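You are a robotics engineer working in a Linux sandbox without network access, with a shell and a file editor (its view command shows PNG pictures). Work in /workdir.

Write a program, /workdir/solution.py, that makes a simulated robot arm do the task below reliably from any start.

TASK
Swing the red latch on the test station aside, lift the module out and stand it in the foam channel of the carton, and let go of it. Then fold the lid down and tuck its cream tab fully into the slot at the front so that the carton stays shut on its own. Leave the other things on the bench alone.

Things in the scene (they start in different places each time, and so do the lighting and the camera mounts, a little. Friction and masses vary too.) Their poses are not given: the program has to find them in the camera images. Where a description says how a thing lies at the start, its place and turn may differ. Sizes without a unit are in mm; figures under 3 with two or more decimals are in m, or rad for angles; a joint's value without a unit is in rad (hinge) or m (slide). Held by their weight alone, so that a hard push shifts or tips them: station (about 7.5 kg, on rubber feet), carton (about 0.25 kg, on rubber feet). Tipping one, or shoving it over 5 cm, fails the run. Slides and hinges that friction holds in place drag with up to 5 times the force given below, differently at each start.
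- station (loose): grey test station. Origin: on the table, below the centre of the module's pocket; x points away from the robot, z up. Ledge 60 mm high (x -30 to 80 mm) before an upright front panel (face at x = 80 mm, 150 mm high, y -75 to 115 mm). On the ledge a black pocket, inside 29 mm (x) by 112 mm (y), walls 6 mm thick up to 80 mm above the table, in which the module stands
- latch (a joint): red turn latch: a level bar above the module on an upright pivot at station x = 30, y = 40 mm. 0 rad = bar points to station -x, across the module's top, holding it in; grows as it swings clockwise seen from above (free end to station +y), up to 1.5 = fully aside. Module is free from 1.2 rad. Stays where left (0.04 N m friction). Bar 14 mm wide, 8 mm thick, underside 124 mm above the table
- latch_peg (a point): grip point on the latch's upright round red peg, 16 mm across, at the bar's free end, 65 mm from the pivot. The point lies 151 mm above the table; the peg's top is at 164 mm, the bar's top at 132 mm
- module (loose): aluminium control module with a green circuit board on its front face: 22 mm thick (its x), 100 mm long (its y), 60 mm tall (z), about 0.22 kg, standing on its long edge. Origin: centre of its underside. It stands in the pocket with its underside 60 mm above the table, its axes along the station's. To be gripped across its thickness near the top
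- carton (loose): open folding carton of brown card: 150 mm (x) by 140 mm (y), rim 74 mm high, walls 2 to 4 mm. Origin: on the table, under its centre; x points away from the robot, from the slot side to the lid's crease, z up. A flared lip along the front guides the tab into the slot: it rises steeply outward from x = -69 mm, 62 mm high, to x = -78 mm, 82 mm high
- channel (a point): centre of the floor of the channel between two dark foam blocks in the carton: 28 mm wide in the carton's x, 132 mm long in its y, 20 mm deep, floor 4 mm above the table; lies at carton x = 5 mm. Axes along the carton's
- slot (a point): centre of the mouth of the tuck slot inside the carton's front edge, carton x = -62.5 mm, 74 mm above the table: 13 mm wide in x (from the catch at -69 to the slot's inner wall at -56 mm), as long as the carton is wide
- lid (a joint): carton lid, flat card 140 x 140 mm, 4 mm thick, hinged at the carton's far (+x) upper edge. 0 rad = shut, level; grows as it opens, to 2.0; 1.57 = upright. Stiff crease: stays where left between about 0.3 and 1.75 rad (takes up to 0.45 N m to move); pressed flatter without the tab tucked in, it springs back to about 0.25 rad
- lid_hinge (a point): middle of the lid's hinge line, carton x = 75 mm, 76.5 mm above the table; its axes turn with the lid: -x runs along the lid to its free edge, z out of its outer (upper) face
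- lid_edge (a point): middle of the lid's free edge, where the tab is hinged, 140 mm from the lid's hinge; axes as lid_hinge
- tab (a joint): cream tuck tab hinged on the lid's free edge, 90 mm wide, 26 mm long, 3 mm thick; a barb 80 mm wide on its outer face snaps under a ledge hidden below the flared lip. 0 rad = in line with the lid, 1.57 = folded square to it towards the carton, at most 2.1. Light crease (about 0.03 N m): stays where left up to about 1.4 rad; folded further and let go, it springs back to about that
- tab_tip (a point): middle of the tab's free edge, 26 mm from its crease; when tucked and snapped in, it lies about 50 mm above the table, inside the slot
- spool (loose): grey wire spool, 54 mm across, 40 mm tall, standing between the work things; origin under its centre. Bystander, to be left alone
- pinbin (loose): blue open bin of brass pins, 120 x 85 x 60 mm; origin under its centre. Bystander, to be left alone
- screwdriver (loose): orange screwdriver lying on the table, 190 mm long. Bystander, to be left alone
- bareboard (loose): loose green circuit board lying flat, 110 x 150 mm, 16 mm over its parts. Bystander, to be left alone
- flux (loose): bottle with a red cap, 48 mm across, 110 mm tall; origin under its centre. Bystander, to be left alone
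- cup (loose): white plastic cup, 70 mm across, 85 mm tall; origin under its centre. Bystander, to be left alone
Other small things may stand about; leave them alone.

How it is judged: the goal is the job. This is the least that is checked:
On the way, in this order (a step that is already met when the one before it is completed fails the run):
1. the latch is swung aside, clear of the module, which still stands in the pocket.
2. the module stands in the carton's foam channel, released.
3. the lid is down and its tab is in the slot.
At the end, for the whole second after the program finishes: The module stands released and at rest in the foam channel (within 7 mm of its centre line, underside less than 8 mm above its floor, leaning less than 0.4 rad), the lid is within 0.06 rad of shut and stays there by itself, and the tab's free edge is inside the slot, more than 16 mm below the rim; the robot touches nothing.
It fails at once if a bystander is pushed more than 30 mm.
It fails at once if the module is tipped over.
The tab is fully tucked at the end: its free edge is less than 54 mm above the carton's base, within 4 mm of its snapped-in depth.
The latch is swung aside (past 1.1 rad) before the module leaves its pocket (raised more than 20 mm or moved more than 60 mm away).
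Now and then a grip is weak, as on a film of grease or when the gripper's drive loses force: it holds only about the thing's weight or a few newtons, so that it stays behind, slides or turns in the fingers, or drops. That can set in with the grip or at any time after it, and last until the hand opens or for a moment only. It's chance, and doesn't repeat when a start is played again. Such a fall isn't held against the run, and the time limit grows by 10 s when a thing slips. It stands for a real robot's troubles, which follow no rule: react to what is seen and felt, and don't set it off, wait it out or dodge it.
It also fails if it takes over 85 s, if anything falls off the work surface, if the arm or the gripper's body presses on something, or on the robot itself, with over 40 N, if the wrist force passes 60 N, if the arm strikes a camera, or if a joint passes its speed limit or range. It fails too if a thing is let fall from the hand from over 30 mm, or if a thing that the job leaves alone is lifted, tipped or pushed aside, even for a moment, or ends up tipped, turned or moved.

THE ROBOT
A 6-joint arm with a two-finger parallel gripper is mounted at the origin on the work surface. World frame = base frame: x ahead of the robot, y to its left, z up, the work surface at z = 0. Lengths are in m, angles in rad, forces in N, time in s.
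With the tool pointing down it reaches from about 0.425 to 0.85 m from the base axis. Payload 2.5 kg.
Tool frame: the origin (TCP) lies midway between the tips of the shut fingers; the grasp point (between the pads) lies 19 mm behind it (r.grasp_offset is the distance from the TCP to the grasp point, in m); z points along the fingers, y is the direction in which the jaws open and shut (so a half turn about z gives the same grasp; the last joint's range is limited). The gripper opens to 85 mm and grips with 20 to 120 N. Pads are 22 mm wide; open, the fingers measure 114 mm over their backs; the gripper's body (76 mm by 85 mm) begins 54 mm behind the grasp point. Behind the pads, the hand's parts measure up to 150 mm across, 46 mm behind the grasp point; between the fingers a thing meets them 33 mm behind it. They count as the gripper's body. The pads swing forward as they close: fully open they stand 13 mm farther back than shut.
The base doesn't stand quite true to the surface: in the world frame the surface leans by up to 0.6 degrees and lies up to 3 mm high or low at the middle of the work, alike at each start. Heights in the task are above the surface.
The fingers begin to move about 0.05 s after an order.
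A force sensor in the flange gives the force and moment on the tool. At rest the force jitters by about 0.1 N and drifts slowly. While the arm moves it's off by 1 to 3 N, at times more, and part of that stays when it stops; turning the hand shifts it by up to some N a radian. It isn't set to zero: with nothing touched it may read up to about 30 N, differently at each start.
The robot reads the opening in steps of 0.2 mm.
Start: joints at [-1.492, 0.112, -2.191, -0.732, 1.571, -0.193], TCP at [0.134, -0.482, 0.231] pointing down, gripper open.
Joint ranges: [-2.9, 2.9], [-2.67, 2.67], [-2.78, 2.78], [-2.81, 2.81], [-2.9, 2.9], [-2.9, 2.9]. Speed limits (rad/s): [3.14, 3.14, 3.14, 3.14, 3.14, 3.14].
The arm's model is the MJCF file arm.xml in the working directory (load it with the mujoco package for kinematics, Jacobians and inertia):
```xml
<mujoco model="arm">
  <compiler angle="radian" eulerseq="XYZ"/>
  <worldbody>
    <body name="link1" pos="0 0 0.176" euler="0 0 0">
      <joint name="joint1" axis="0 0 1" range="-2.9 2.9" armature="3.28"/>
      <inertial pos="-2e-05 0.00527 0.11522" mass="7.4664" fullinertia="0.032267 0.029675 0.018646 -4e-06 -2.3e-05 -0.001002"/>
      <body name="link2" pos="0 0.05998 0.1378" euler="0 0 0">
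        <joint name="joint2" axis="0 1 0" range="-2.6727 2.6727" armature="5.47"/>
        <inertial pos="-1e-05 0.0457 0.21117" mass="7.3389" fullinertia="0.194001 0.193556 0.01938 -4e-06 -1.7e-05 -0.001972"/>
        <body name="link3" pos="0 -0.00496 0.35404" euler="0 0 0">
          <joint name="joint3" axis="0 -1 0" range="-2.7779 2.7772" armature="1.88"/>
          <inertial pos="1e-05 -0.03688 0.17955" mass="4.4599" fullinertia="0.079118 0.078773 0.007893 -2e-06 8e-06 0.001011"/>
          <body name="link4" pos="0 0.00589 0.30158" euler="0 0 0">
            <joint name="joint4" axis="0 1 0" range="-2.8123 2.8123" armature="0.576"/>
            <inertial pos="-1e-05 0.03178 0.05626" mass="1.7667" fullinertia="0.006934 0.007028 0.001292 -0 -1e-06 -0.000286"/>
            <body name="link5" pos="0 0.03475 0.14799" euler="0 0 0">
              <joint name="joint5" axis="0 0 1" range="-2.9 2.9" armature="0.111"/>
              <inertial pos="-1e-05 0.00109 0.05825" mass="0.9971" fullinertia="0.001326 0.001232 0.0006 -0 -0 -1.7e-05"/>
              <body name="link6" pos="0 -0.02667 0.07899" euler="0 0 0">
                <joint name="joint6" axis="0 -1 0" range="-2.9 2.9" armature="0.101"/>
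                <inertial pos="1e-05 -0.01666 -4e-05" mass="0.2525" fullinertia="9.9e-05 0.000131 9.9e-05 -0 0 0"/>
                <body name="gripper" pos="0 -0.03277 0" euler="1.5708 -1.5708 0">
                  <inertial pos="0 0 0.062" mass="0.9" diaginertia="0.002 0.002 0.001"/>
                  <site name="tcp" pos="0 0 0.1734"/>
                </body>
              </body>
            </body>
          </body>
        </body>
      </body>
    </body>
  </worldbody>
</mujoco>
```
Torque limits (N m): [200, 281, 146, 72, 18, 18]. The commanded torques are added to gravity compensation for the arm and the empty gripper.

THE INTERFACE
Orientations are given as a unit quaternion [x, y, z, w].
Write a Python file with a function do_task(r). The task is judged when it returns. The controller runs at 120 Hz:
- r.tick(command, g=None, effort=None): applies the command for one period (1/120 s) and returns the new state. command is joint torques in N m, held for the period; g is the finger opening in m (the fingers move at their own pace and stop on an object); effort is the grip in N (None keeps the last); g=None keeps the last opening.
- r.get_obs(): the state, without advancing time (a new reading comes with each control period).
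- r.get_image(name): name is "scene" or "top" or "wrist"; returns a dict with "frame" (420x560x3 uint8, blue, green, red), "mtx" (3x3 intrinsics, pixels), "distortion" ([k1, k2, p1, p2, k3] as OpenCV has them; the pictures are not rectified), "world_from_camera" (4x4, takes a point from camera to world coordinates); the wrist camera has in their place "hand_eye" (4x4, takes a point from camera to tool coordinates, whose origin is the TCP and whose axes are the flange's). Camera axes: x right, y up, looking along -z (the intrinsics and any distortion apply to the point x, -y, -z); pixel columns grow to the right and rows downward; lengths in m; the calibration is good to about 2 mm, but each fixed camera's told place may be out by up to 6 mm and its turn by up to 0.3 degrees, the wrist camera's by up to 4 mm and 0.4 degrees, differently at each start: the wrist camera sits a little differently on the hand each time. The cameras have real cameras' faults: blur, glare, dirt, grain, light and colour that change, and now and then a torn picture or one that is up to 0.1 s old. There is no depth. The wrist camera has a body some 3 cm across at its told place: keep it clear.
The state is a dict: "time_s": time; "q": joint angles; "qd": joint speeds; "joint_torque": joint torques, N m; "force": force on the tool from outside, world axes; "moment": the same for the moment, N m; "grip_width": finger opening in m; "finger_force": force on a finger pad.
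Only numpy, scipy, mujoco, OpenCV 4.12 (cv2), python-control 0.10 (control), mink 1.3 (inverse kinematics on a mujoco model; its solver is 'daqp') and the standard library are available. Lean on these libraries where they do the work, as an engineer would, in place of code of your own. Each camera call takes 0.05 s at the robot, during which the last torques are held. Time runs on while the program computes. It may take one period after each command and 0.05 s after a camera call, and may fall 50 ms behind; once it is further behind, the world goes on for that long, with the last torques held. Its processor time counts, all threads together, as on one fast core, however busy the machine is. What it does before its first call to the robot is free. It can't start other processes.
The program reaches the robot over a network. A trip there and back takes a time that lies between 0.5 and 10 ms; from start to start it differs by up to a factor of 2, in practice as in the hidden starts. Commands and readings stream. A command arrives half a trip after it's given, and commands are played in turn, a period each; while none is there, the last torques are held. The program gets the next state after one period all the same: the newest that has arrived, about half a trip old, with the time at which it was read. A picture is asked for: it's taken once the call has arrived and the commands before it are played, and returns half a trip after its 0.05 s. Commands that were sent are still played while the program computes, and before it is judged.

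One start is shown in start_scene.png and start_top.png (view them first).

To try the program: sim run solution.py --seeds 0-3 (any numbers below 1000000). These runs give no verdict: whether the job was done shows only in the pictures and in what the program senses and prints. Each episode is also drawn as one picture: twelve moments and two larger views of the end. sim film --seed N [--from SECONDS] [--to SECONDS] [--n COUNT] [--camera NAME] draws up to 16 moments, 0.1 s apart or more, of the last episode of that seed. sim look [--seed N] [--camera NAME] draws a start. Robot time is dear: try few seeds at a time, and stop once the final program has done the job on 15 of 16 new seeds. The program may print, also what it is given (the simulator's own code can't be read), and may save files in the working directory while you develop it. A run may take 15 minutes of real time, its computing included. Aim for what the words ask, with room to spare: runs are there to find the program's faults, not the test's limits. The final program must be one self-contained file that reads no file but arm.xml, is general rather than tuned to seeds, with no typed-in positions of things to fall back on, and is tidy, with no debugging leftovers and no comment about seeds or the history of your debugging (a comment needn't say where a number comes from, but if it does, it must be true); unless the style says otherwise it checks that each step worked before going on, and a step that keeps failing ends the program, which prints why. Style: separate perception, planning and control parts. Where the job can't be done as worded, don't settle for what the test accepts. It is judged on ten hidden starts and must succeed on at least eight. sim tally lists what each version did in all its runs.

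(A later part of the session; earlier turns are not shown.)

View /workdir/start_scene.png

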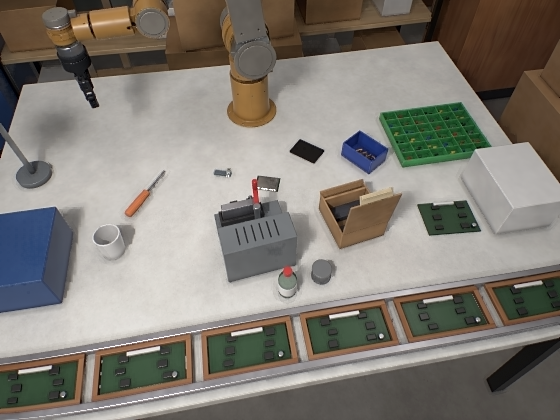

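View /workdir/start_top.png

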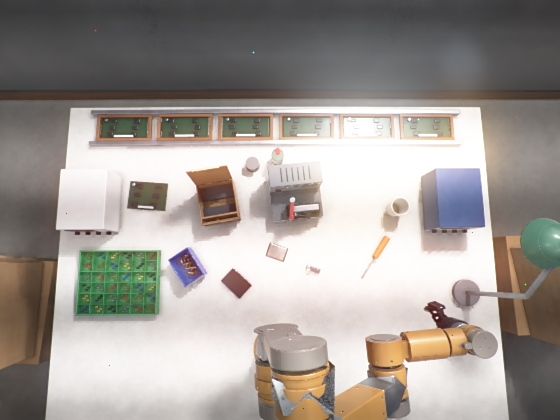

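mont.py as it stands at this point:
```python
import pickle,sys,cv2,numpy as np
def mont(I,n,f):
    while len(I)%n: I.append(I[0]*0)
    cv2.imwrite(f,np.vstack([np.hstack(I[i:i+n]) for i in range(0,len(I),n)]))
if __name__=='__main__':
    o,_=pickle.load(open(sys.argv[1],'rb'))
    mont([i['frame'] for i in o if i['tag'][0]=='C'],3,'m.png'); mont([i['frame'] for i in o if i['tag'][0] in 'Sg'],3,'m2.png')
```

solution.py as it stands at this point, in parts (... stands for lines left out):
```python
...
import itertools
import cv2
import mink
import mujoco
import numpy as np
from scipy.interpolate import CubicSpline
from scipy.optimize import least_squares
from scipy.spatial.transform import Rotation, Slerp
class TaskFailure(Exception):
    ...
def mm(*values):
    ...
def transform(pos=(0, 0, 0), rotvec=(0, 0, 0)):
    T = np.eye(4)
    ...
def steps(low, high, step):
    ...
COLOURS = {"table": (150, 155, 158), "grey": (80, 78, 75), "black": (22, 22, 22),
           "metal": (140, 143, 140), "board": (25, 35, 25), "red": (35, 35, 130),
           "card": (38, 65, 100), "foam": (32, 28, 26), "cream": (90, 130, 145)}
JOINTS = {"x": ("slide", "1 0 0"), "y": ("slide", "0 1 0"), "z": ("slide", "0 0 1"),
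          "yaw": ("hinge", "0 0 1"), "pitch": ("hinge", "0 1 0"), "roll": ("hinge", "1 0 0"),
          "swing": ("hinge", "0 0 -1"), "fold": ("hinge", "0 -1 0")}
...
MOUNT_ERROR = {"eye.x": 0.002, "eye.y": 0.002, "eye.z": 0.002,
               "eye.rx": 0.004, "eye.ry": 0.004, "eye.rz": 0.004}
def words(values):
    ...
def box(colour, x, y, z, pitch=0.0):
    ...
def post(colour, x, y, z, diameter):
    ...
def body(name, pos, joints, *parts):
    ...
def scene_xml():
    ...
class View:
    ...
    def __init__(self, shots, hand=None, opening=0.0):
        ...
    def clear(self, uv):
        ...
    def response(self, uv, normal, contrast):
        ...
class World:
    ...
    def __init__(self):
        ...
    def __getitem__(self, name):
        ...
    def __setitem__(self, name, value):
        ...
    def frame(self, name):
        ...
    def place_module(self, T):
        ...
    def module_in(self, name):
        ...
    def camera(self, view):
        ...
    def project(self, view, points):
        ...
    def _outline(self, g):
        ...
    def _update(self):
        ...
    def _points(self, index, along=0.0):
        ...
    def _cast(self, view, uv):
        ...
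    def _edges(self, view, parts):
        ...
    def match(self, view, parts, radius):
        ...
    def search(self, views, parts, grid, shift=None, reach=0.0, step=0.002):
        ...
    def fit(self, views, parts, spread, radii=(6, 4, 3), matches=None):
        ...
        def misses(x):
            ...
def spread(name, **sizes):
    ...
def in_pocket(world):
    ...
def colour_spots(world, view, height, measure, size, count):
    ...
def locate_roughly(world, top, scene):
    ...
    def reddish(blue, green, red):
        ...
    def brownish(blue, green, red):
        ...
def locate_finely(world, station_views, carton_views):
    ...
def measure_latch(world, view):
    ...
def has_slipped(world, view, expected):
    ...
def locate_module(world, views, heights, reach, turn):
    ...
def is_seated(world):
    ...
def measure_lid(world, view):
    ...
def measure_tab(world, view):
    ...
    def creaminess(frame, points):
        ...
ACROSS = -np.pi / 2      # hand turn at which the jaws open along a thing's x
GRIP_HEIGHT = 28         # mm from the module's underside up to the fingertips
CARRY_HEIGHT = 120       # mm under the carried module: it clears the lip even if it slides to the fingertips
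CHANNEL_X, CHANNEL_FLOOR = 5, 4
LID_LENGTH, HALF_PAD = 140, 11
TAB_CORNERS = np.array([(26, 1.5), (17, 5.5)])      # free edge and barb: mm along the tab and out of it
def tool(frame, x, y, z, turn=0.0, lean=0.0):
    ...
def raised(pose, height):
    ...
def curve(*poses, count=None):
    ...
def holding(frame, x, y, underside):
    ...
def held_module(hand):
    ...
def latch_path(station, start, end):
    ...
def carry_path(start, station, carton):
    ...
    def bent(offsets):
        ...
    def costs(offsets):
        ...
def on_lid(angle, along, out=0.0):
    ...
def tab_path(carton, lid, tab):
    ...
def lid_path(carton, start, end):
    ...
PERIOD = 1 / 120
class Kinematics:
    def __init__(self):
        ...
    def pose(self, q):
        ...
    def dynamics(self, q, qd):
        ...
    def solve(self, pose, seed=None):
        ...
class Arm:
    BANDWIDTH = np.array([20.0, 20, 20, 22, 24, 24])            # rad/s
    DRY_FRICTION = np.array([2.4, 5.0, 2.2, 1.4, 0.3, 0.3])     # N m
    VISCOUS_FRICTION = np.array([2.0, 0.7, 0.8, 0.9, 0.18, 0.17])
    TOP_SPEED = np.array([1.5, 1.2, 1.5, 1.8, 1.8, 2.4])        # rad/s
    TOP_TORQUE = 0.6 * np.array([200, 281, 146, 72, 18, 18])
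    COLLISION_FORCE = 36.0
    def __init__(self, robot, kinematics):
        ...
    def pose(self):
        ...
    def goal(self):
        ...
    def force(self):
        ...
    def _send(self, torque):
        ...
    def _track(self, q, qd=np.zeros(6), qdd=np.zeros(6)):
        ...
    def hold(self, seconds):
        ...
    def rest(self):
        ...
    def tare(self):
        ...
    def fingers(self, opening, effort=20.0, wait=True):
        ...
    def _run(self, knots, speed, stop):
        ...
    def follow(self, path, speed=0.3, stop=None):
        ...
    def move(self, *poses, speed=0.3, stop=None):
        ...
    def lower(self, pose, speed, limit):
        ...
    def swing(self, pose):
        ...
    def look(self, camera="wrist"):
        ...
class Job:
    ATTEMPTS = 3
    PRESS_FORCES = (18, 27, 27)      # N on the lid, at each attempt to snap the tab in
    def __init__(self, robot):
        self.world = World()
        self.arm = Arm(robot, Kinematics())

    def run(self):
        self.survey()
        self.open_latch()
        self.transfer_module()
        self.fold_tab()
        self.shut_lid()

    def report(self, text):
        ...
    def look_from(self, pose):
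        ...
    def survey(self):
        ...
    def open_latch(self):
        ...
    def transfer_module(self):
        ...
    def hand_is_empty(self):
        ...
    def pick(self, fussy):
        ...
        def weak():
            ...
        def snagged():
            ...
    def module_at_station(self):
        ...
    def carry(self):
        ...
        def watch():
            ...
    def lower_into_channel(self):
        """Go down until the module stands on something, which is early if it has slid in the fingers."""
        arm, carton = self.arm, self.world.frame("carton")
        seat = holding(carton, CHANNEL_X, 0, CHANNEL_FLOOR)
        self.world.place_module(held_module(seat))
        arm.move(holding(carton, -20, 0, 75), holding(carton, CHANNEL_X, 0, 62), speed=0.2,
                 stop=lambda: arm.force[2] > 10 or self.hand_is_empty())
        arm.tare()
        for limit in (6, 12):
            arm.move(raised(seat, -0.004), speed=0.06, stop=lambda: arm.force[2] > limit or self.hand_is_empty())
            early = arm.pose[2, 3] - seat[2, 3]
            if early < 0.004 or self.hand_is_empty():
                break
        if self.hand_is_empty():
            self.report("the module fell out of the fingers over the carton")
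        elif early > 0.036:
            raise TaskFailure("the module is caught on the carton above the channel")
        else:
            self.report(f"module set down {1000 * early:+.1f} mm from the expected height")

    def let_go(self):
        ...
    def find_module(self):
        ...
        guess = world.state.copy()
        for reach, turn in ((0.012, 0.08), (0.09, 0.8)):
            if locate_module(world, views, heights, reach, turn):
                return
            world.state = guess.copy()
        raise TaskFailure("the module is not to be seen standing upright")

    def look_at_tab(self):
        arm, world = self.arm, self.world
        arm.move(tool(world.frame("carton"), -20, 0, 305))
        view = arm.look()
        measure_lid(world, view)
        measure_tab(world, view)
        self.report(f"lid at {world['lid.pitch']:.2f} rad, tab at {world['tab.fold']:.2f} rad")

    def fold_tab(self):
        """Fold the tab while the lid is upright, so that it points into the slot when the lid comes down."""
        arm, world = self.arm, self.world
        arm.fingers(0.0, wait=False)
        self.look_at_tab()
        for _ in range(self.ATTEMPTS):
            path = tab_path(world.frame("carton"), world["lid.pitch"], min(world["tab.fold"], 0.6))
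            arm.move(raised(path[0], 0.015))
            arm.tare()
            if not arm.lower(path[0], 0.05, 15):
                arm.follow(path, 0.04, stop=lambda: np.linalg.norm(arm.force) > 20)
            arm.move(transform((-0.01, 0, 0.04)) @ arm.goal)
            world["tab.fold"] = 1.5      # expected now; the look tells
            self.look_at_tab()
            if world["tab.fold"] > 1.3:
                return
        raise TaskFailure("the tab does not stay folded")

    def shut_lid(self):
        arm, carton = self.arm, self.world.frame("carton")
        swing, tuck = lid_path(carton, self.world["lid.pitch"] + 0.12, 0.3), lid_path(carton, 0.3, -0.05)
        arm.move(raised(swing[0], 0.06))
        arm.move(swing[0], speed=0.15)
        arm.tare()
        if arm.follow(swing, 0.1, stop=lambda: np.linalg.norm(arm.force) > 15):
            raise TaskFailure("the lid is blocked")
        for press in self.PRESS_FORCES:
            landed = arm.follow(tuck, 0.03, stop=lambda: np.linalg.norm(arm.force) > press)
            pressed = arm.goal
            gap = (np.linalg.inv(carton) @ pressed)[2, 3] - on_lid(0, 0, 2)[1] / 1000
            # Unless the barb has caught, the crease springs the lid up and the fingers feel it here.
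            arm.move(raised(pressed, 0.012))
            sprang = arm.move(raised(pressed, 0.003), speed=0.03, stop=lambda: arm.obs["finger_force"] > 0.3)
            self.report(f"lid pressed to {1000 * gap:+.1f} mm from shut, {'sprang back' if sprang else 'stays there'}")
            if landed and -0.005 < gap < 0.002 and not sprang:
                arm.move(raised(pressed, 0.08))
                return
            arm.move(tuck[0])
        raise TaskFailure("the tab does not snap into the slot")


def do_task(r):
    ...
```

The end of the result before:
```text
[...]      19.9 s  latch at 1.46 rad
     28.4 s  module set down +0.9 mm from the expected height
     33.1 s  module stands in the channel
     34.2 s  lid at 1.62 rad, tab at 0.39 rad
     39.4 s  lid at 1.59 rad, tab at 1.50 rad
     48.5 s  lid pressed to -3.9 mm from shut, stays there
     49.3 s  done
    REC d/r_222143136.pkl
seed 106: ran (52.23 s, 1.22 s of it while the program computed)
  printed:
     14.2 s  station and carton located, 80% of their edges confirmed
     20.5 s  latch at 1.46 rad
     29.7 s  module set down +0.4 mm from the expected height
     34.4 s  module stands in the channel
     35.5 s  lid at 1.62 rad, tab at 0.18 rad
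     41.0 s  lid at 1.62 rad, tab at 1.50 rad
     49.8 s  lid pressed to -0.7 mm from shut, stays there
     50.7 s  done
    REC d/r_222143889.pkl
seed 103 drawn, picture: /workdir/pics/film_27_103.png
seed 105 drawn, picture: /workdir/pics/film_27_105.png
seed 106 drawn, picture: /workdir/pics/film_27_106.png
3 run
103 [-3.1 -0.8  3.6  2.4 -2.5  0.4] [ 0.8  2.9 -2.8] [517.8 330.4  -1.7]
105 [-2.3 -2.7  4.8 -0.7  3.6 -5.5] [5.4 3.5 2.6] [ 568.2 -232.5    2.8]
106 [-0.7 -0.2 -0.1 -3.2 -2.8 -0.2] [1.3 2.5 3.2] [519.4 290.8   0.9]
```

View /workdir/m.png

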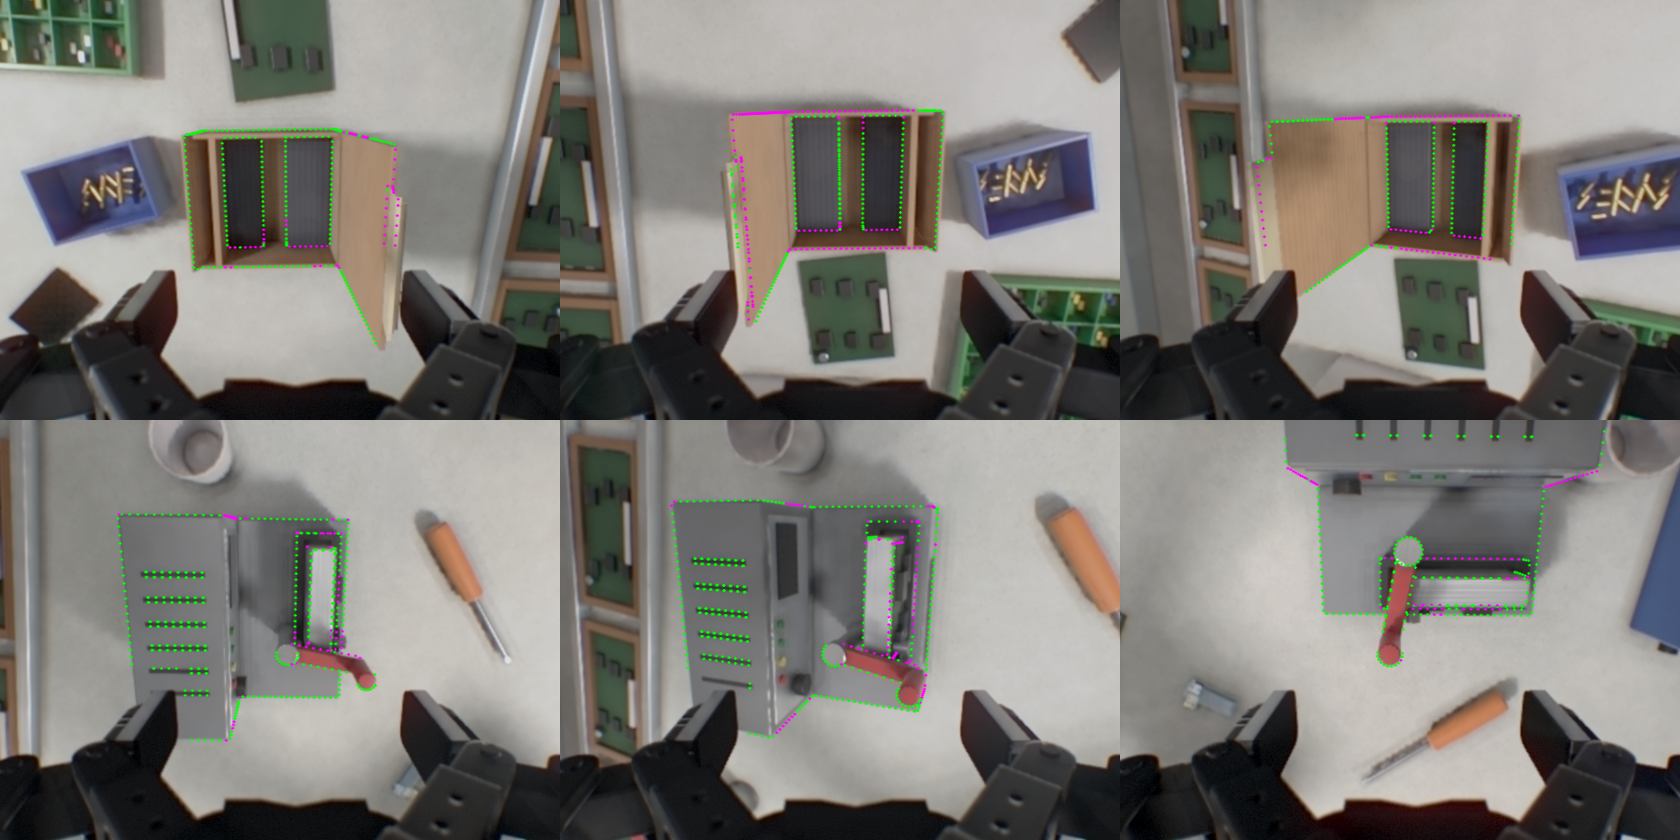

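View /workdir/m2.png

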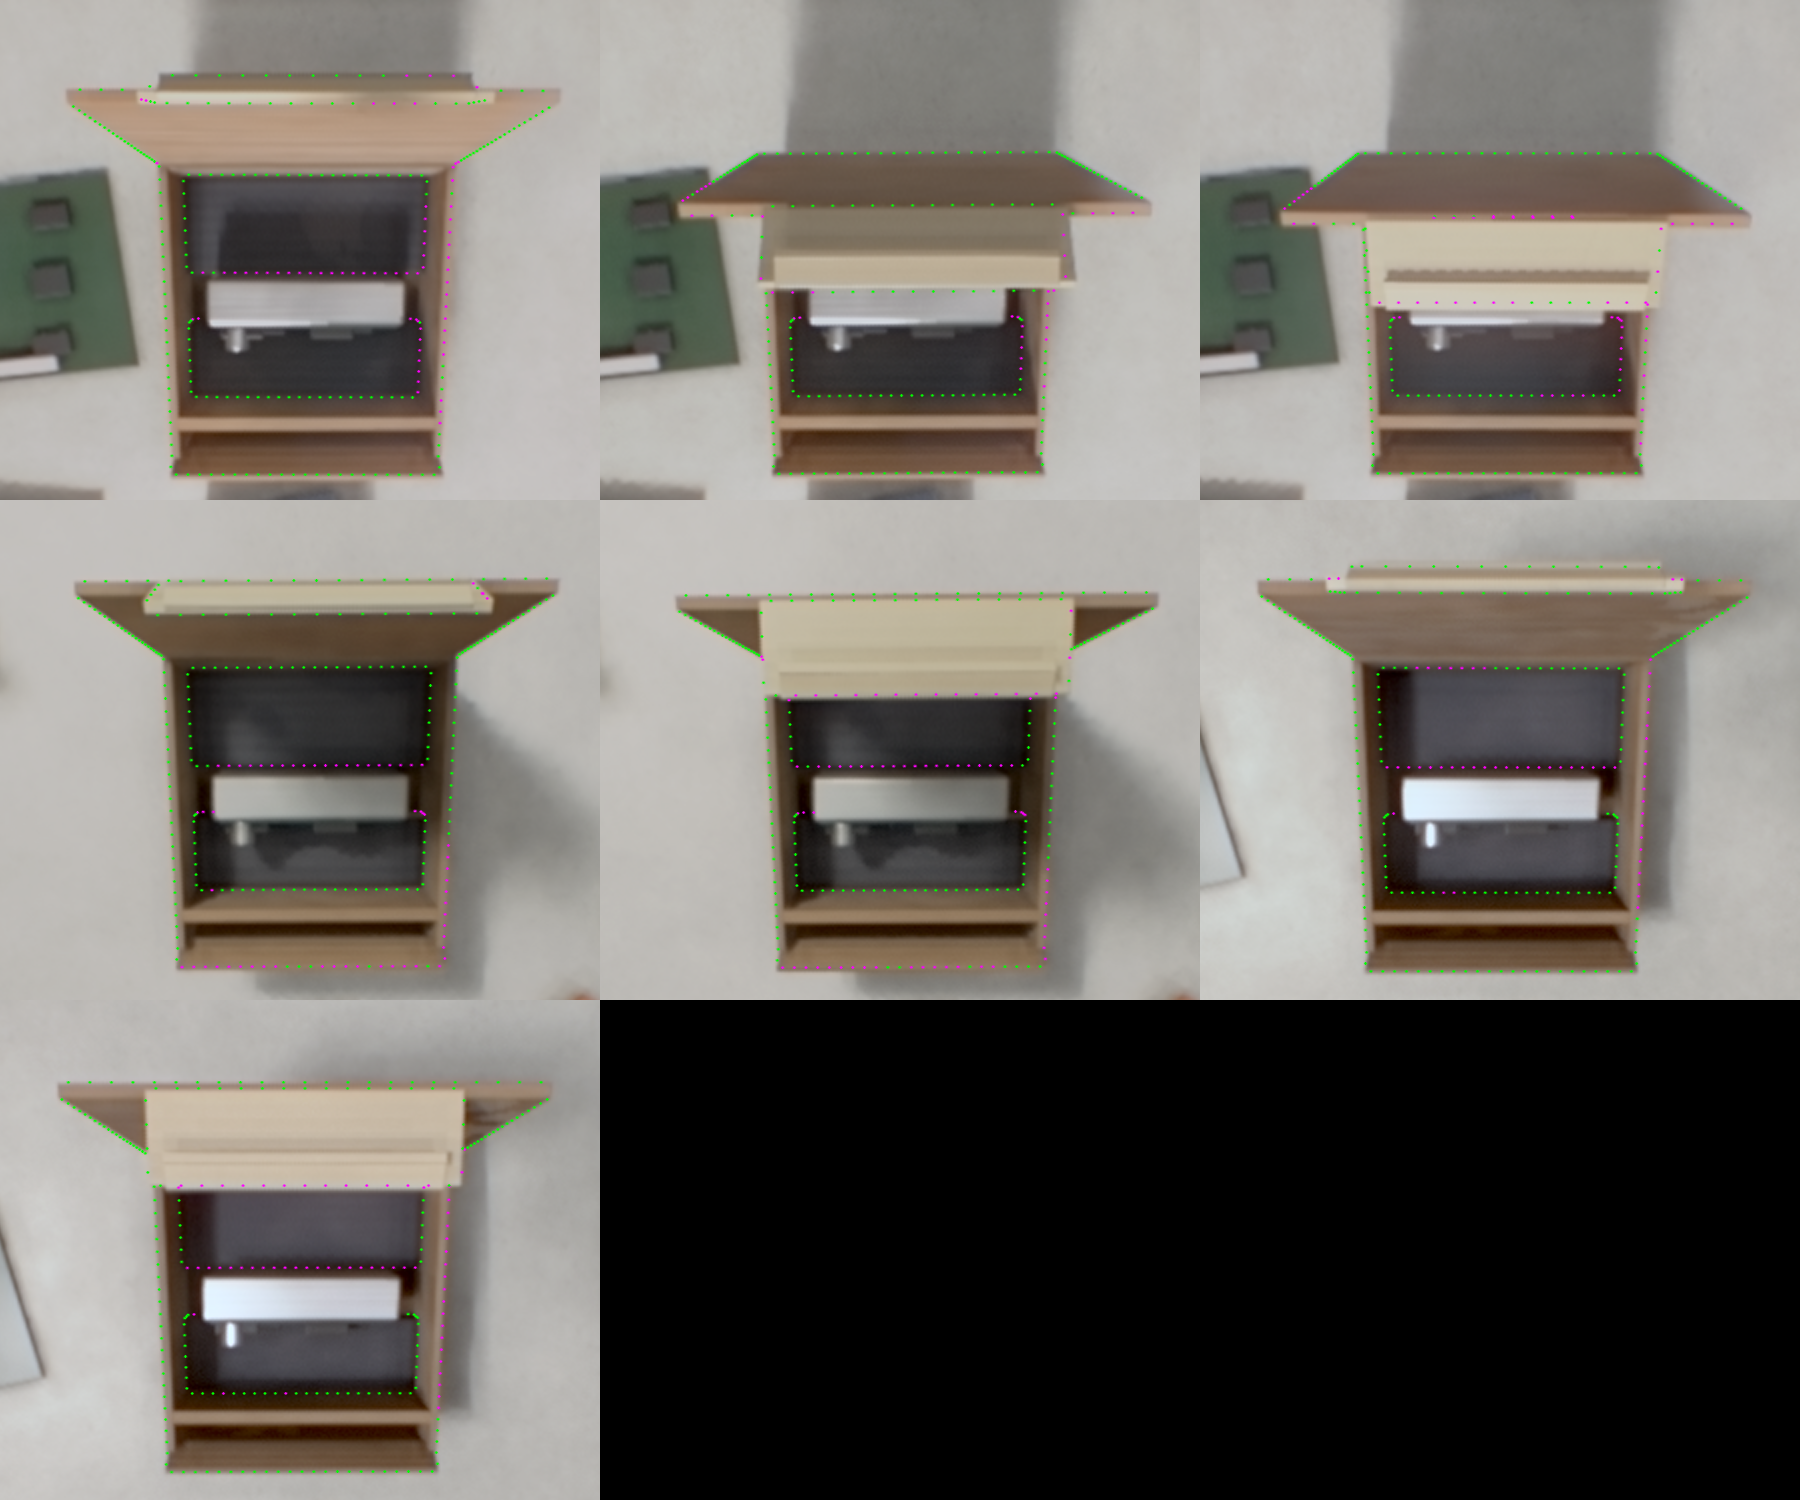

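```bash
cd /workdir; python - <<'E'
s=open('solution.py').read()
def rep(a,b):
    global s
    assert a in s,a
    s=s.replace(a,b)
rep('''        self.arm = Arm(robot, Kinematics())
''','''        self.arm = Arm(robot, Kinematics())
        self.rim_error = 0.0      # how much higher the carton's rim is by touch than by sight
''')
rep('''        self.fold_tab()
''','''        self.touch_rim()
        self.fold_tab()
''')
rep('''    def look_at_tab(self):''','''    def touch_rim(self):
        """The cameras give heights only to a few mm, so feel for the top of the slot's inner wall."""
        arm = self.arm
        rim = tool(self.world.frame("carton"), -54, 0, 74)
        arm.fingers(0.0, wait=False)
        arm.move(raised(rim, 0.1), raised(rim, 0.01))
        arm.tare()
        if not arm.move(raised(rim, -0.008), speed=0.015,
                        stop=lambda: arm.obs["finger_force"] > 0.5 or arm.force[2] > 6):
            raise TaskFailure("the carton's rim is not where it was seen")
        self.rim_error = arm.goal[2, 3] - rim[2, 3]
        self.report(f"rim felt {1000 * self.rim_error:+.1f} mm from where it was seen")

    def felt_carton(self):
        return raised(self.world.frame("carton"), self.rim_error)

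    def look_at_tab(self):''')
rep('''        arm.fingers(0.0, wait=False)
        self.look_at_tab()''','''        arm.move(raised(arm.goal, 0.2))
        self.look_at_tab()''')
rep('tab_path(world.frame("carton"), world','tab_path(self.felt_carton(), world')
rep('arm, carton = self.arm, self.world.frame("carton")\n        swing','arm, carton = self.arm, self.felt_carton()\n        swing')
rep('-0.005 < gap < 0.002','-0.004 < gap < 0.0015')
rep('raised(seat, -0.004)','raised(seat, -0.006)')
rep('''        self.report(f"rim felt {1000 * self.rim_error:+.1f} mm from where it was seen")
''','''        self.report(f"rim felt {1000 * self.rim_error:+.1f} mm from where it was seen")
        arm.move(raised(rim, 0.2))
''')
rep('''        arm.move(raised(arm.goal, 0.2))
''','')
open('solution.py','w').write(s)
E
sim run solution.py --seeds 103,200-206 | tee a.txt | grep -v "printed\|drawn"
```

```text
seed 103: ran (57.49 s, 1.35 s of it while the program computed)
  peaks (forces smoothed over 0.04 s; joint_speed as a share of its limit): {'wrist_N': 21.61, 'joint_speed': 0.76}
     14.6 s  station and carton located, 76% of their edges confirmed
     20.8 s  latch at 1.47 rad
     31.0 s  module set down +4.6 mm from the expected height
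     35.7 s  module stands in the channel
     38.5 s  rim felt +2.6 mm from where it was seen
     40.9 s  lid at 1.62 rad, tab at 0.15 rad
     46.4 s  lid at 1.57 rad, tab at 1.50 rad
     55.1 s  lid pressed to -0.5 mm from shut, stays there
     56.0 s  done
seed 200: ran (55.91 s, 1.26 s of it while the program computed)
  peaks (forces smoothed over 0.04 s; joint_speed as a share of its limit): {'wrist_N': 23.13, 'joint_speed': 0.76}
     13.7 s  station and carton located, 85% of their edges confirmed
     19.8 s  latch at 1.46 rad
     28.8 s  module set down +0.0 mm from the expected height
     33.5 s  module stands in the channel
     36.7 s  rim felt -3.3 mm from where it was seen
     39.1 s  lid at 1.66 rad, tab at 0.24 rad
     44.6 s  lid at 1.65 rad, tab at 1.50 rad
     53.5 s  lid pressed to -0.6 mm from shut, stays there
     54.4 s  done
seed 201: ran (63.23 s, 1.27 s of it while the program computed)
  peaks (forces smoothed over 0.04 s; joint_speed as a share of its limit): {'wrist_N': 22.11, 'joint_speed': 0.76}
     13.5 s  station and carton located, 83% of their edges confirmed
     19.8 s  latch at 1.47 rad
     22.7 s  the grip did not hold during the lift
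     36.1 s  module set down +1.0 mm from the expected height
     40.9 s  module stands in the channel
     43.9 s  rim felt -1.6 mm from where it was seen
     46.3 s  lid at 1.69 rad, tab at 0.27 rad
     51.9 s  lid at 1.69 rad, tab at 1.50 rad
     60.9 s  lid pressed to -0.4 mm from shut, stays there
     61.7 s  done
seed 202: ran (55.49 s, 1.23 s of it while the program computed)
  peaks (forces smoothed over 0.04 s; joint_speed as a share of its limit): {'wrist_N': 22.62, 'joint_speed': 0.76}
     13.7 s  station and carton located, 80% of their edges confirmed
     19.9 s  latch at 1.47 rad
     28.7 s  module set down -0.1 mm from the expected height
     33.5 s  module stands in the channel
     36.4 s  rim felt -0.4 mm from where it was seen
     38.8 s  lid at 1.65 rad, tab at 0.36 rad
     44.2 s  lid at 1.66 rad, tab at 1.50 rad
     53.1 s  lid pressed to -0.6 mm from shut, stays there
     54.0 s  done
seed 203: ran (54.03 s, 1.32 s of it while the program computed)
  peaks (forces smoothed over 0.04 s; joint_speed as a share of its limit): {'wrist_N': 22.03, 'joint_speed': 0.76}
     13.5 s  station and carton located, 82% of their edges confirmed
     19.6 s  latch at 1.47 rad
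     27.6 s  module set down +0.7 mm from the expected height
     32.3 s  module stands in the channel
     35.3 s  rim felt -0.2 mm from where it was seen
     37.7 s  lid at 1.60 rad, tab at 0.36 rad
     43.0 s  lid at 1.57 rad, tab at 1.50 rad
     51.6 s  lid pressed to -0.5 mm from shut, stays there
     52.5 s  done
seed 204: ran (55.69 s, 1.3 s of it while the program computed)
  peaks (forces smoothed over 0.04 s; joint_speed as a share of its limit): {'wrist_N': 22.46, 'joint_speed': 0.76}
     13.6 s  station and carton located, 75% of their edges confirmed
     19.9 s  latch at 1.46 rad
     28.9 s  module set down +0.9 mm from the expected height
     33.6 s  module stands in the channel
     36.7 s  rim felt -2.0 mm from where it was seen
     39.1 s  lid at 1.60 rad, tab at 0.24 rad
     44.6 s  lid at 1.60 rad, tab at 1.50 rad
     53.3 s  lid pressed to -0.5 mm from shut, stays there
     54.2 s  done
seed 205: ran (55.38 s, 1.31 s of it while the program computed)
  peaks (forces smoothed over 0.04 s; joint_speed as a share of its limit): {'wrist_N': 22.19, 'joint_speed': 0.76}
     13.6 s  station and carton located, 81% of their edges confirmed
     19.7 s  latch at 1.47 rad
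     28.6 s  module set down +0.9 mm from the expected height
     33.3 s  module stands in the channel
     36.4 s  rim felt -2.7 mm from where it was seen
     38.8 s  lid at 1.70 rad, tab at 0.54 rad
     44.0 s  lid at 1.68 rad, tab at 1.50 rad
     53.0 s  lid pressed to -0.4 mm from shut, stays there
     53.9 s  done
seed 206: ran (55.92 s, 1.33 s of it while the program computed)
  peaks (forces smoothed over 0.04 s; joint_speed as a share of its limit): {'wrist_N': 22.03, 'joint_speed': 0.76}
     13.8 s  station and carton located, 82% of their edges confirmed
     20.1 s  latch at 1.47 rad
     29.1 s  module set down -0.6 mm from the expected height
     33.9 s  module stands in the channel
     36.8 s  rim felt +0.3 mm from where it was seen
     39.2 s  lid at 1.69 rad, tab at 0.39 rad
     44.6 s  lid at 1.68 rad, tab at 1.50 rad
     53.5 s  lid pressed to -0.4 mm from shut, stays there
     54.4 s  done
8 run
```

```bash
cd /workdir; sim run solution.py --seeds 207-215 | tee b.txt | grep -v "printed\|drawn\|located\|latch at"; python - <<'E'
import cv2,re,numpy as np
from mont import mont
F=[m for f in('a.txt','b.txt') for m in re.findall(r'picture: (\S+)',open(f).read()) if '_103' not in m]
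I=[]
for f in F:
    im=cv2.imread(f);b=im[675:];t=cv2.resize(b[90:330,680:1120],None,fx=1,fy=1);c=np.hstack([cv2.resize(b[:,:600],(320,240)),t]);cv2.putText(c,f[-7:-4],(5,235),0,.6,(0,255,255));I.append(c)
mont(I[:8],2,'m.png');mont(I[8:],2,'m2.png')
E
```

View /workdir/m.png

View /workdir/m2.png

```text
seed 207: ran (54.02 s, 1.29 s of it while the program computed)
  peaks (forces smoothed over 0.04 s; joint_speed as a share of its limit): {'wrist_N': 21.01, 'joint_speed': 0.76}
     27.8 s  module set down +1.5 mm from the expected height
     32.5 s  module stands in the channel
     35.4 s  rim felt +2.2 mm from where it was seen
     37.8 s  lid at 1.56 rad, tab at 0.27 rad
     43.1 s  lid at 1.51 rad, tab at 1.50 rad
     51.6 s  lid pressed to -0.3 mm from shut, stays there
     52.5 s  done
seed 208: ran (55.99 s, 1.28 s of it while the program computed)
  peaks (forces smoothed over 0.04 s; joint_speed as a share of its limit): {'wrist_N': 21.27, 'joint_speed': 0.76}
     29.1 s  module set down +0.2 mm from the expected height
     33.8 s  module stands in the channel
     36.9 s  rim felt -1.1 mm from where it was seen
     39.2 s  lid at 1.71 rad, tab at 0.45 rad
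     44.6 s  lid at 1.70 rad, tab at 1.50 rad
     53.6 s  lid pressed to -0.5 mm from shut, stays there
     54.5 s  done
seed 209: ran (56.46 s, 1.32 s of it while the program computed)
  peaks (forces smoothed over 0.04 s; joint_speed as a share of its limit): {'wrist_N': 22.23, 'joint_speed': 0.76}
     29.4 s  module set down +0.6 mm from the expected height
     34.1 s  module stands in the channel
     37.2 s  rim felt -1.8 mm from where it was seen
     39.6 s  lid at 1.70 rad, tab at 0.33 rad
     45.0 s  lid at 1.70 rad, tab at 1.50 rad
     54.1 s  lid pressed to -0.5 mm from shut, stays there
     54.9 s  done
seed 210: ran (55.83 s, 1.28 s of it while the program computed)
  peaks (forces smoothed over 0.04 s; joint_speed as a share of its limit): {'wrist_N': 21.87, 'joint_speed': 0.76}
     28.9 s  module set down +2.1 mm from the expected height
     33.6 s  module stands in the channel
     36.6 s  rim felt -1.5 mm from where it was seen
     39.0 s  lid at 1.67 rad, tab at 0.21 rad
     44.6 s  lid at 1.62 rad, tab at 1.50 rad
     53.5 s  lid pressed to -0.4 mm from shut, stays there
     54.3 s  done
seed 211: ran (55.34 s, 1.24 s of it while the program computed)
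  peaks (forces smoothed over 0.04 s; joint_speed as a share of its limit): {'wrist_N': 21.59, 'joint_speed': 0.76}
     28.5 s  module set down +0.2 mm from the expected height
     33.3 s  module stands in the channel
     36.2 s  rim felt +0.2 mm from where it was seen
     38.6 s  lid at 1.63 rad, tab at 0.21 rad
     44.1 s  lid at 1.63 rad, tab at 1.50 rad
     53.0 s  lid pressed to -0.4 mm from shut, stays there
     53.8 s  done
seed 212: ran (65.38 s, 1.3 s of it while the program computed)
  peaks (forces smoothed over 0.04 s; joint_speed as a share of its limit): {'wrist_N': 20.96, 'joint_speed': 0.76}
     24.0 s  the grip did not hold during the lift
     39.1 s  module set down -0.3 mm from the expected height
     43.8 s  module stands in the channel
     46.8 s  rim felt -0.1 mm from where it was seen
     49.1 s  lid at 1.60 rad, tab at 0.51 rad
     54.2 s  lid at 1.60 rad, tab at 1.50 rad
     63.0 s  lid pressed to -0.5 mm from shut, stays there
     63.9 s  done
seed 213: ran (54.81 s, 1.18 s of it while the program computed)
  peaks (forces smoothed over 0.04 s; joint_speed as a share of its limit): {'wrist_N': 22.17, 'joint_speed': 0.76}
     28.1 s  module set down +1.7 mm from the expected height
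     32.9 s  module stands in the channel
     36.0 s  rim felt -2.4 mm from where it was seen
     38.4 s  lid at 1.64 rad, tab at 0.48 rad
     43.6 s  lid at 1.64 rad, tab at 1.50 rad
     52.4 s  lid pressed to -0.5 mm from shut, stays there
     53.3 s  done
seed 214: ran (54.13 s, 1.23 s of it while the program computed)
  peaks (forces smoothed over 0.04 s; joint_speed as a share of its limit): {'wrist_N': 22.25, 'joint_speed': 0.76}
     27.5 s  module set down +1.6 mm from the expected height
     32.2 s  module stands in the channel
     35.2 s  rim felt +0.9 mm from where it was seen
     37.6 s  lid at 1.64 rad, tab at 0.45 rad
     42.9 s  lid at 1.65 rad, tab at 1.50 rad
     51.7 s  lid pressed to -0.5 mm from shut, stays there
     52.6 s  done
seed 215: ran (54.55 s, 1.16 s of it while the program computed)
  peaks (forces smoothed over 0.04 s; joint_speed as a share of its limit): {'wrist_N': 22.63, 'joint_speed': 0.76}
     27.7 s  module set down +0.5 mm from the expected height
     32.5 s  module stands in the channel
     35.4 s  rim felt -0.2 mm from where it was seen
     37.8 s  lid at 1.71 rad, tab at 0.51 rad
     43.1 s  lid at 1.71 rad, tab at 1.50 rad
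     52.2 s  lid pressed to -0.5 mm from shut, stays there
     53.0 s  done
9 run
```

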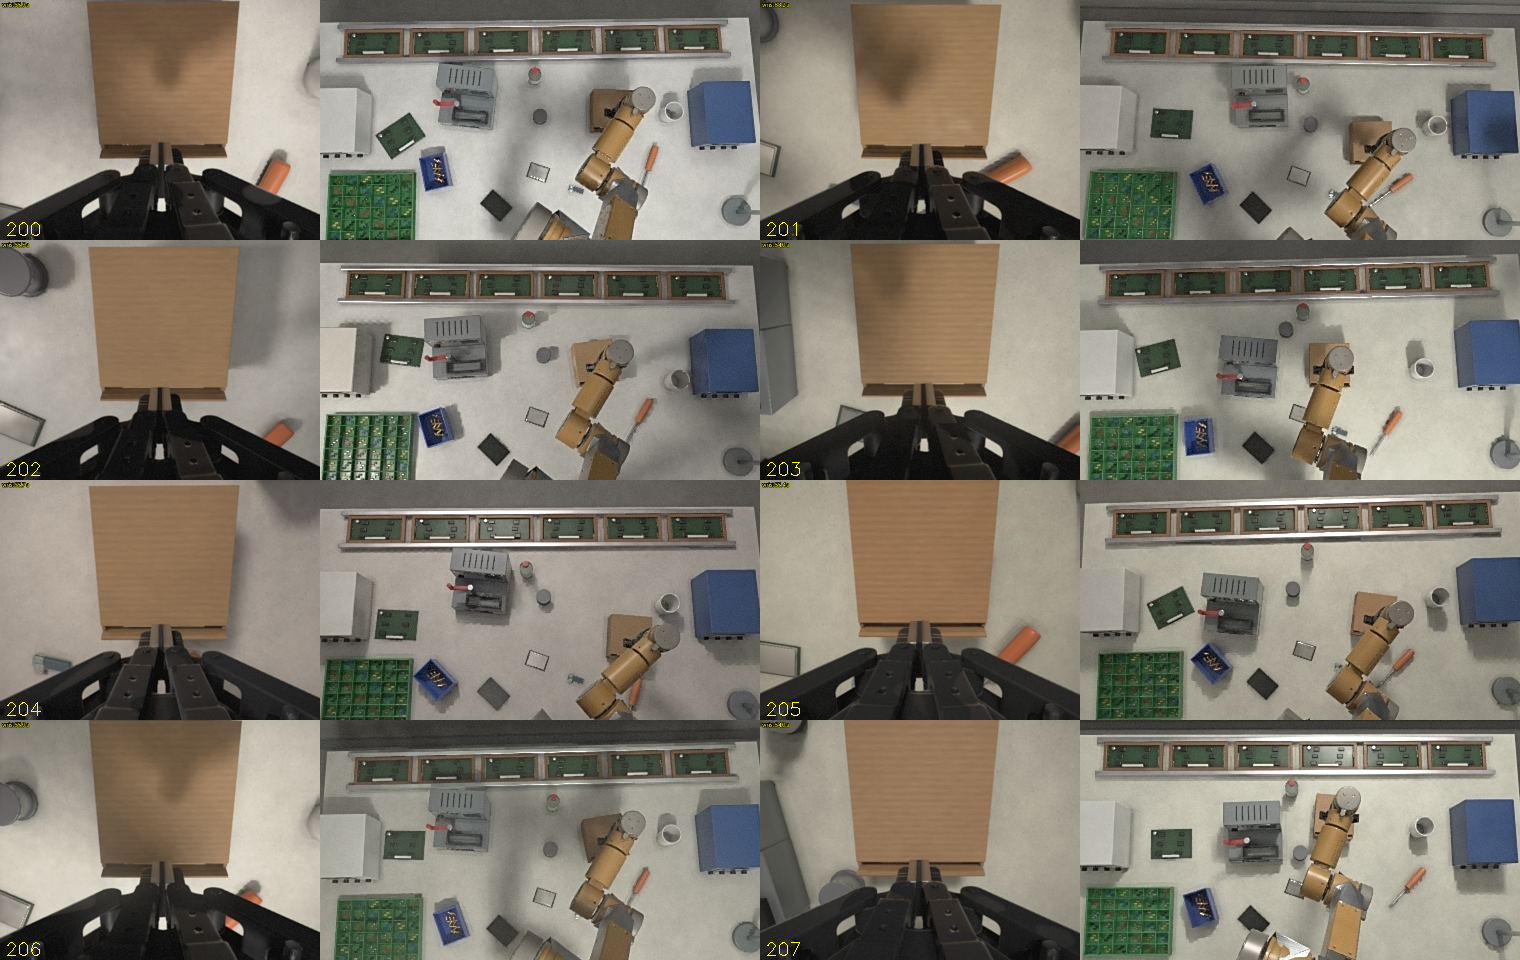

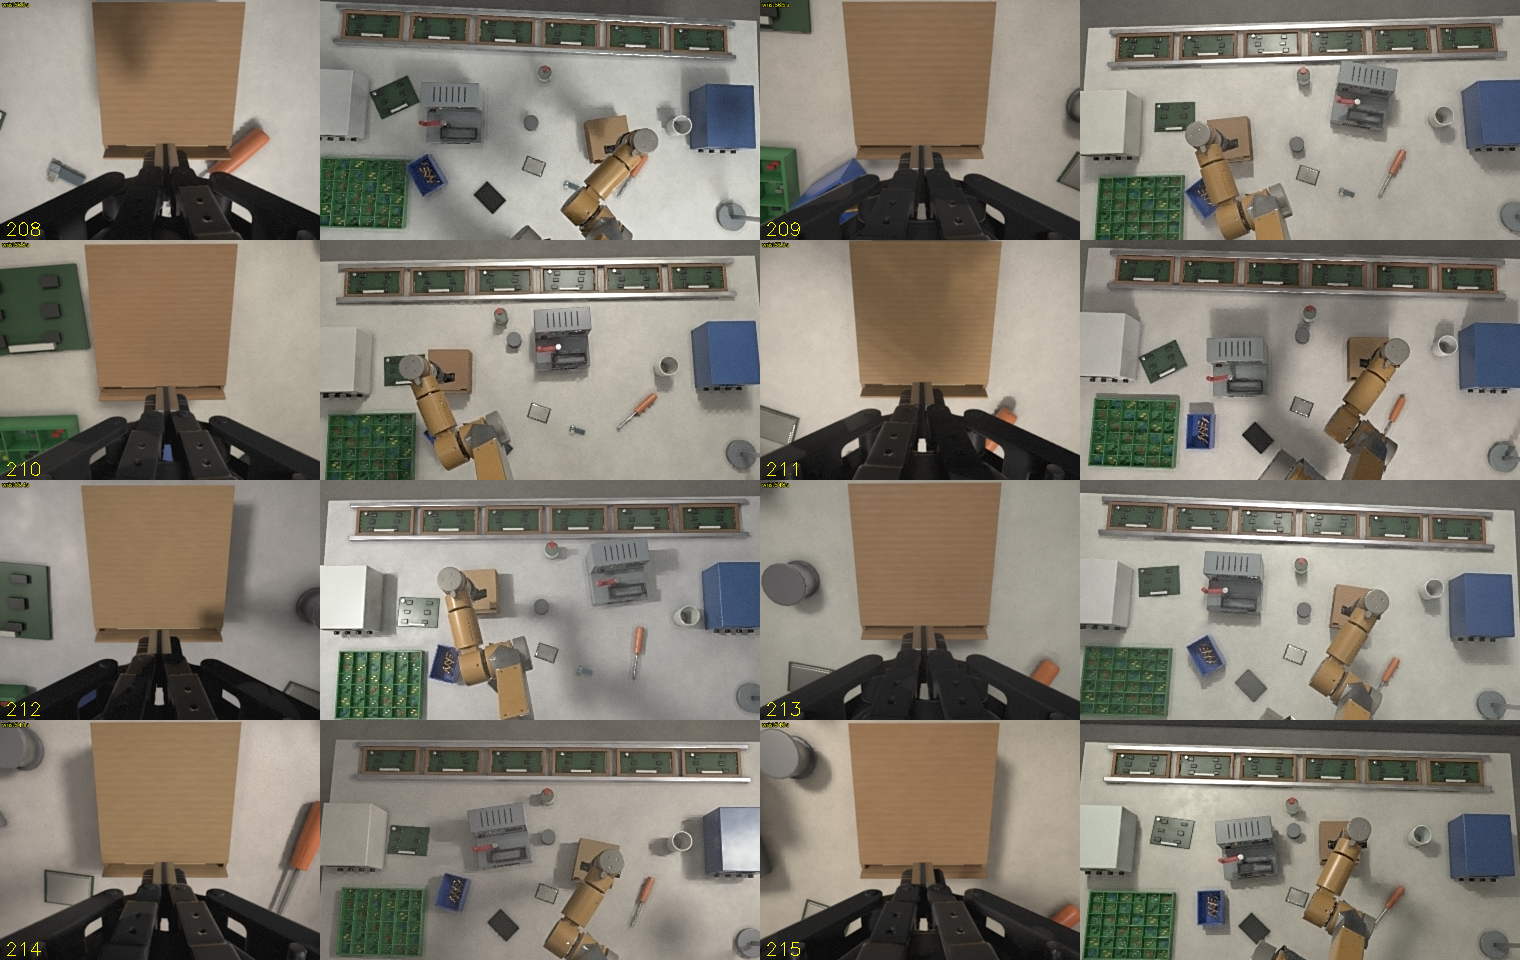

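```bash
cd /workdir; sim film --seed 212 --from 22.4 --to 26 --n 8 --camera wrist; sim film --seed 201 --from 21.9 --to 24 --n 8 --camera wrist; sim tally | tail -25; grep -n "seed\b\|pickle\|open(\|print" solution.py; python -m py_compile solution.py && wc -l solution.py; python -c "
import cv2,glob,numpy as np
cv2.imwrite('m.png',np.vstack([cv2.imread(glob.glob(f'pics/part_*_{s}.png')[0]) for s in (212,201)]))"
```

View /workdir/m.png

```text
picture: /workdir/pics/part_2_212.png
picture: /workdir/pics/part_3_201.png
version 1, p0.py: 2 runs, on seeds 0-1; peak wrist force 1 N, highest fall 0 mm, largest shift of a thing to be left alone 0 mm
version 2, run.py: 1 runs, on seeds 1; peak wrist force 2 N, highest fall 0 mm, largest shift of a thing to be left alone 0 mm
version 3, run.py: 1 runs, on seeds 1; peak wrist force 32 N, highest fall 0 mm, largest shift of a thing to be left alone 0 mm
version 4, run.py: 4 runs, on seeds 2-5; peak wrist force 25 N, highest fall 0 mm, largest shift of a thing to be left alone 0 mm
version 5, run.py: 4 runs, on seeds 6-9; peak wrist force 31 N, highest fall 0 mm, largest shift of a thing to be left alone 0 mm
version 6, run.py: 1 runs, on seeds 10; peak wrist force 35 N, highest fall 7 mm, largest shift of a thing to be left alone 0 mm
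version 7, run.py: 1 runs, on seeds 11; peak wrist force 10 N, highest fall 84 mm, largest shift of a thing to be left alone 0 mm
version 8, run.py: 1 runs, on seeds 10; peak wrist force 16 N, highest fall 2 mm, largest shift of a thing to be left alone 1 mm
version 9, run.py: 1 runs, on seeds 10; peak wrist force 22 N, highest fall 0 mm, largest shift of a thing to be left alone 0 mm
version 10, solution.py: 8 runs, on seeds 100-107; peak wrist force 30 N, highest fall 1 mm, largest shift of a thing to be left alone 0 mm
version 11, run.py: 3 runs, on seeds 103,105-106; peak wrist force 23 N, highest fall 1 mm, largest shift of a thing to be left alone 0 mm
version 12, solution.py as it stands: 17 runs, on seeds 103,200-215; peak wrist force 23 N, highest fall 0 mm, largest shift of a thing to be left alone 0 mm
576:    def solve(self, pose, seed=None):
577:        """Joint angles for a tool pose: those nearest the seed, or else the elbow-up ones."""
578:        if seed is None:
581:            seed = np.array([bearing, 0.3, -1.5, -0.2, np.pi / 2, turn])
582:        self.configuration.update(seed)
738:        print(f"{self.arm.obs['time_s']:5.1f} s  {text}")
976 solution.py
```

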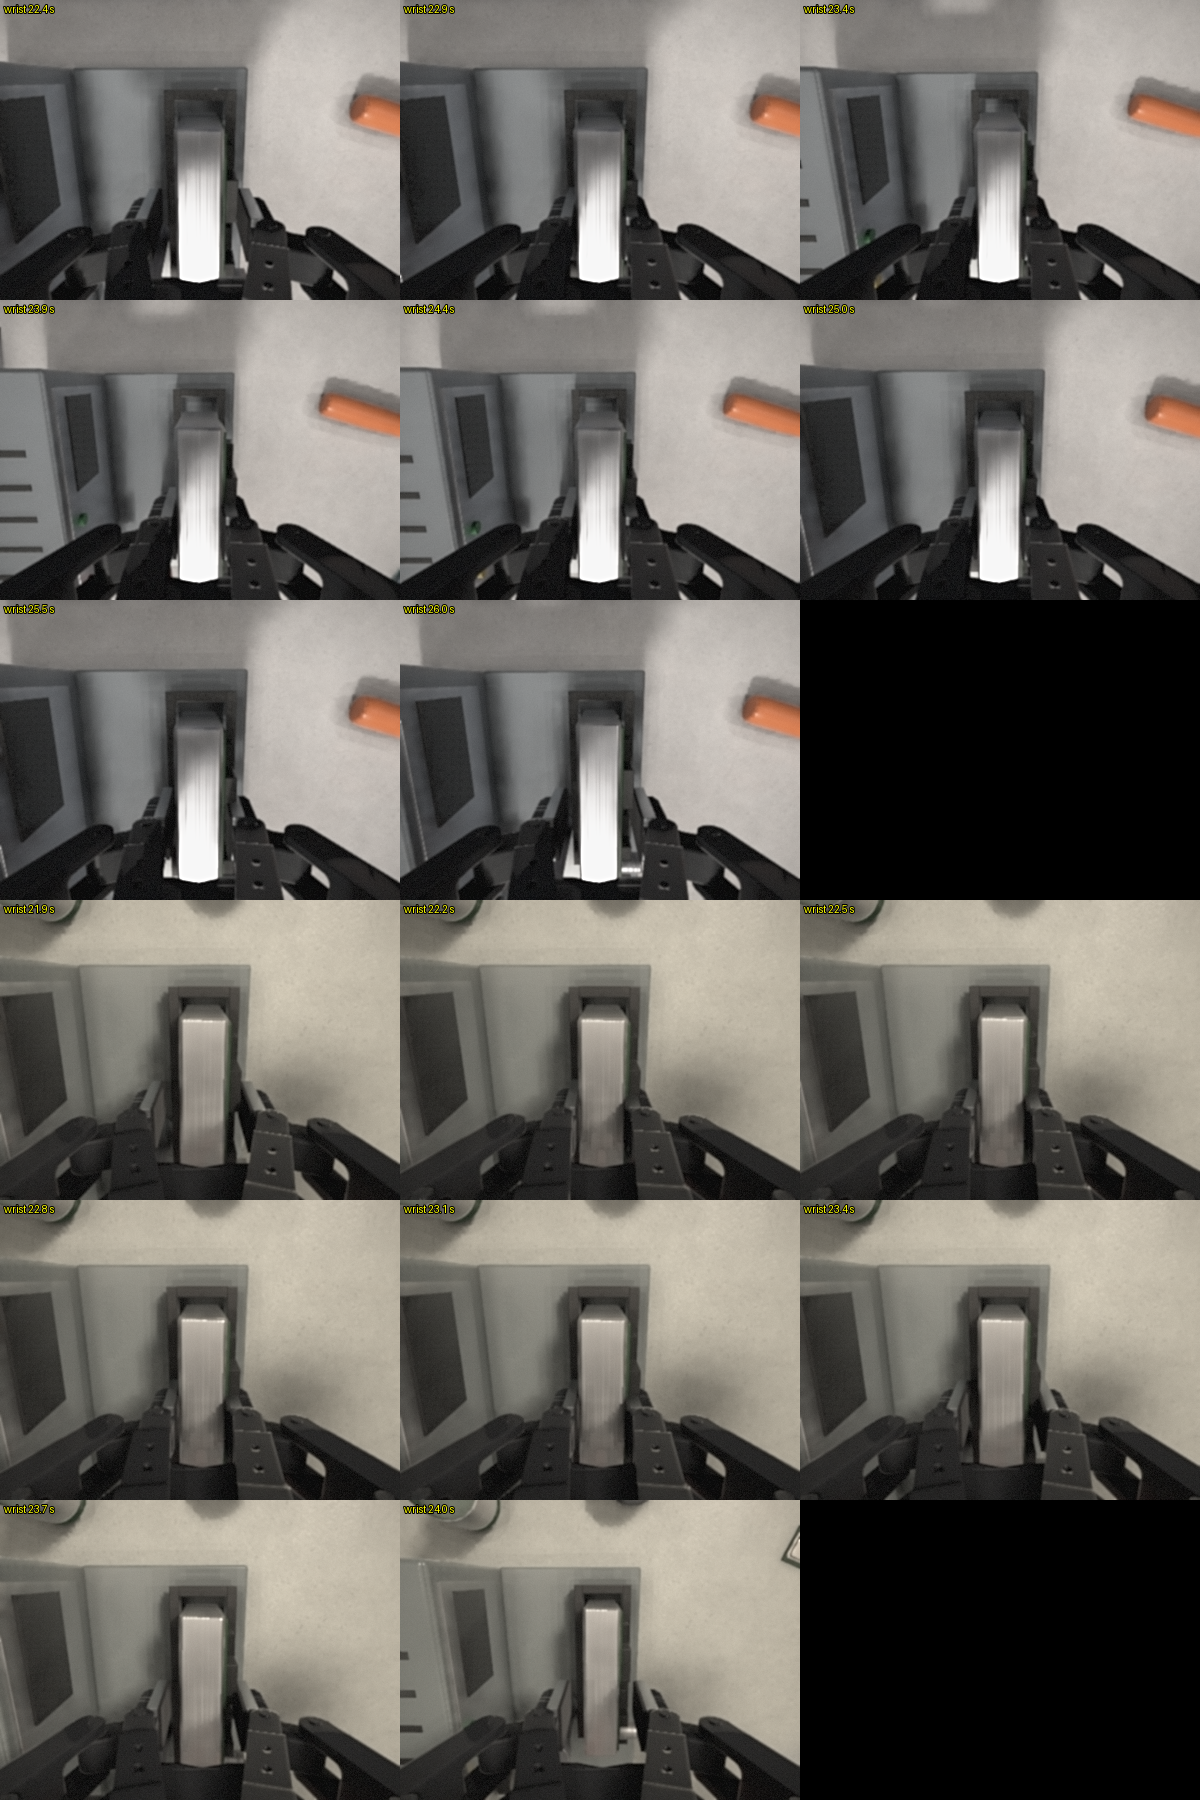

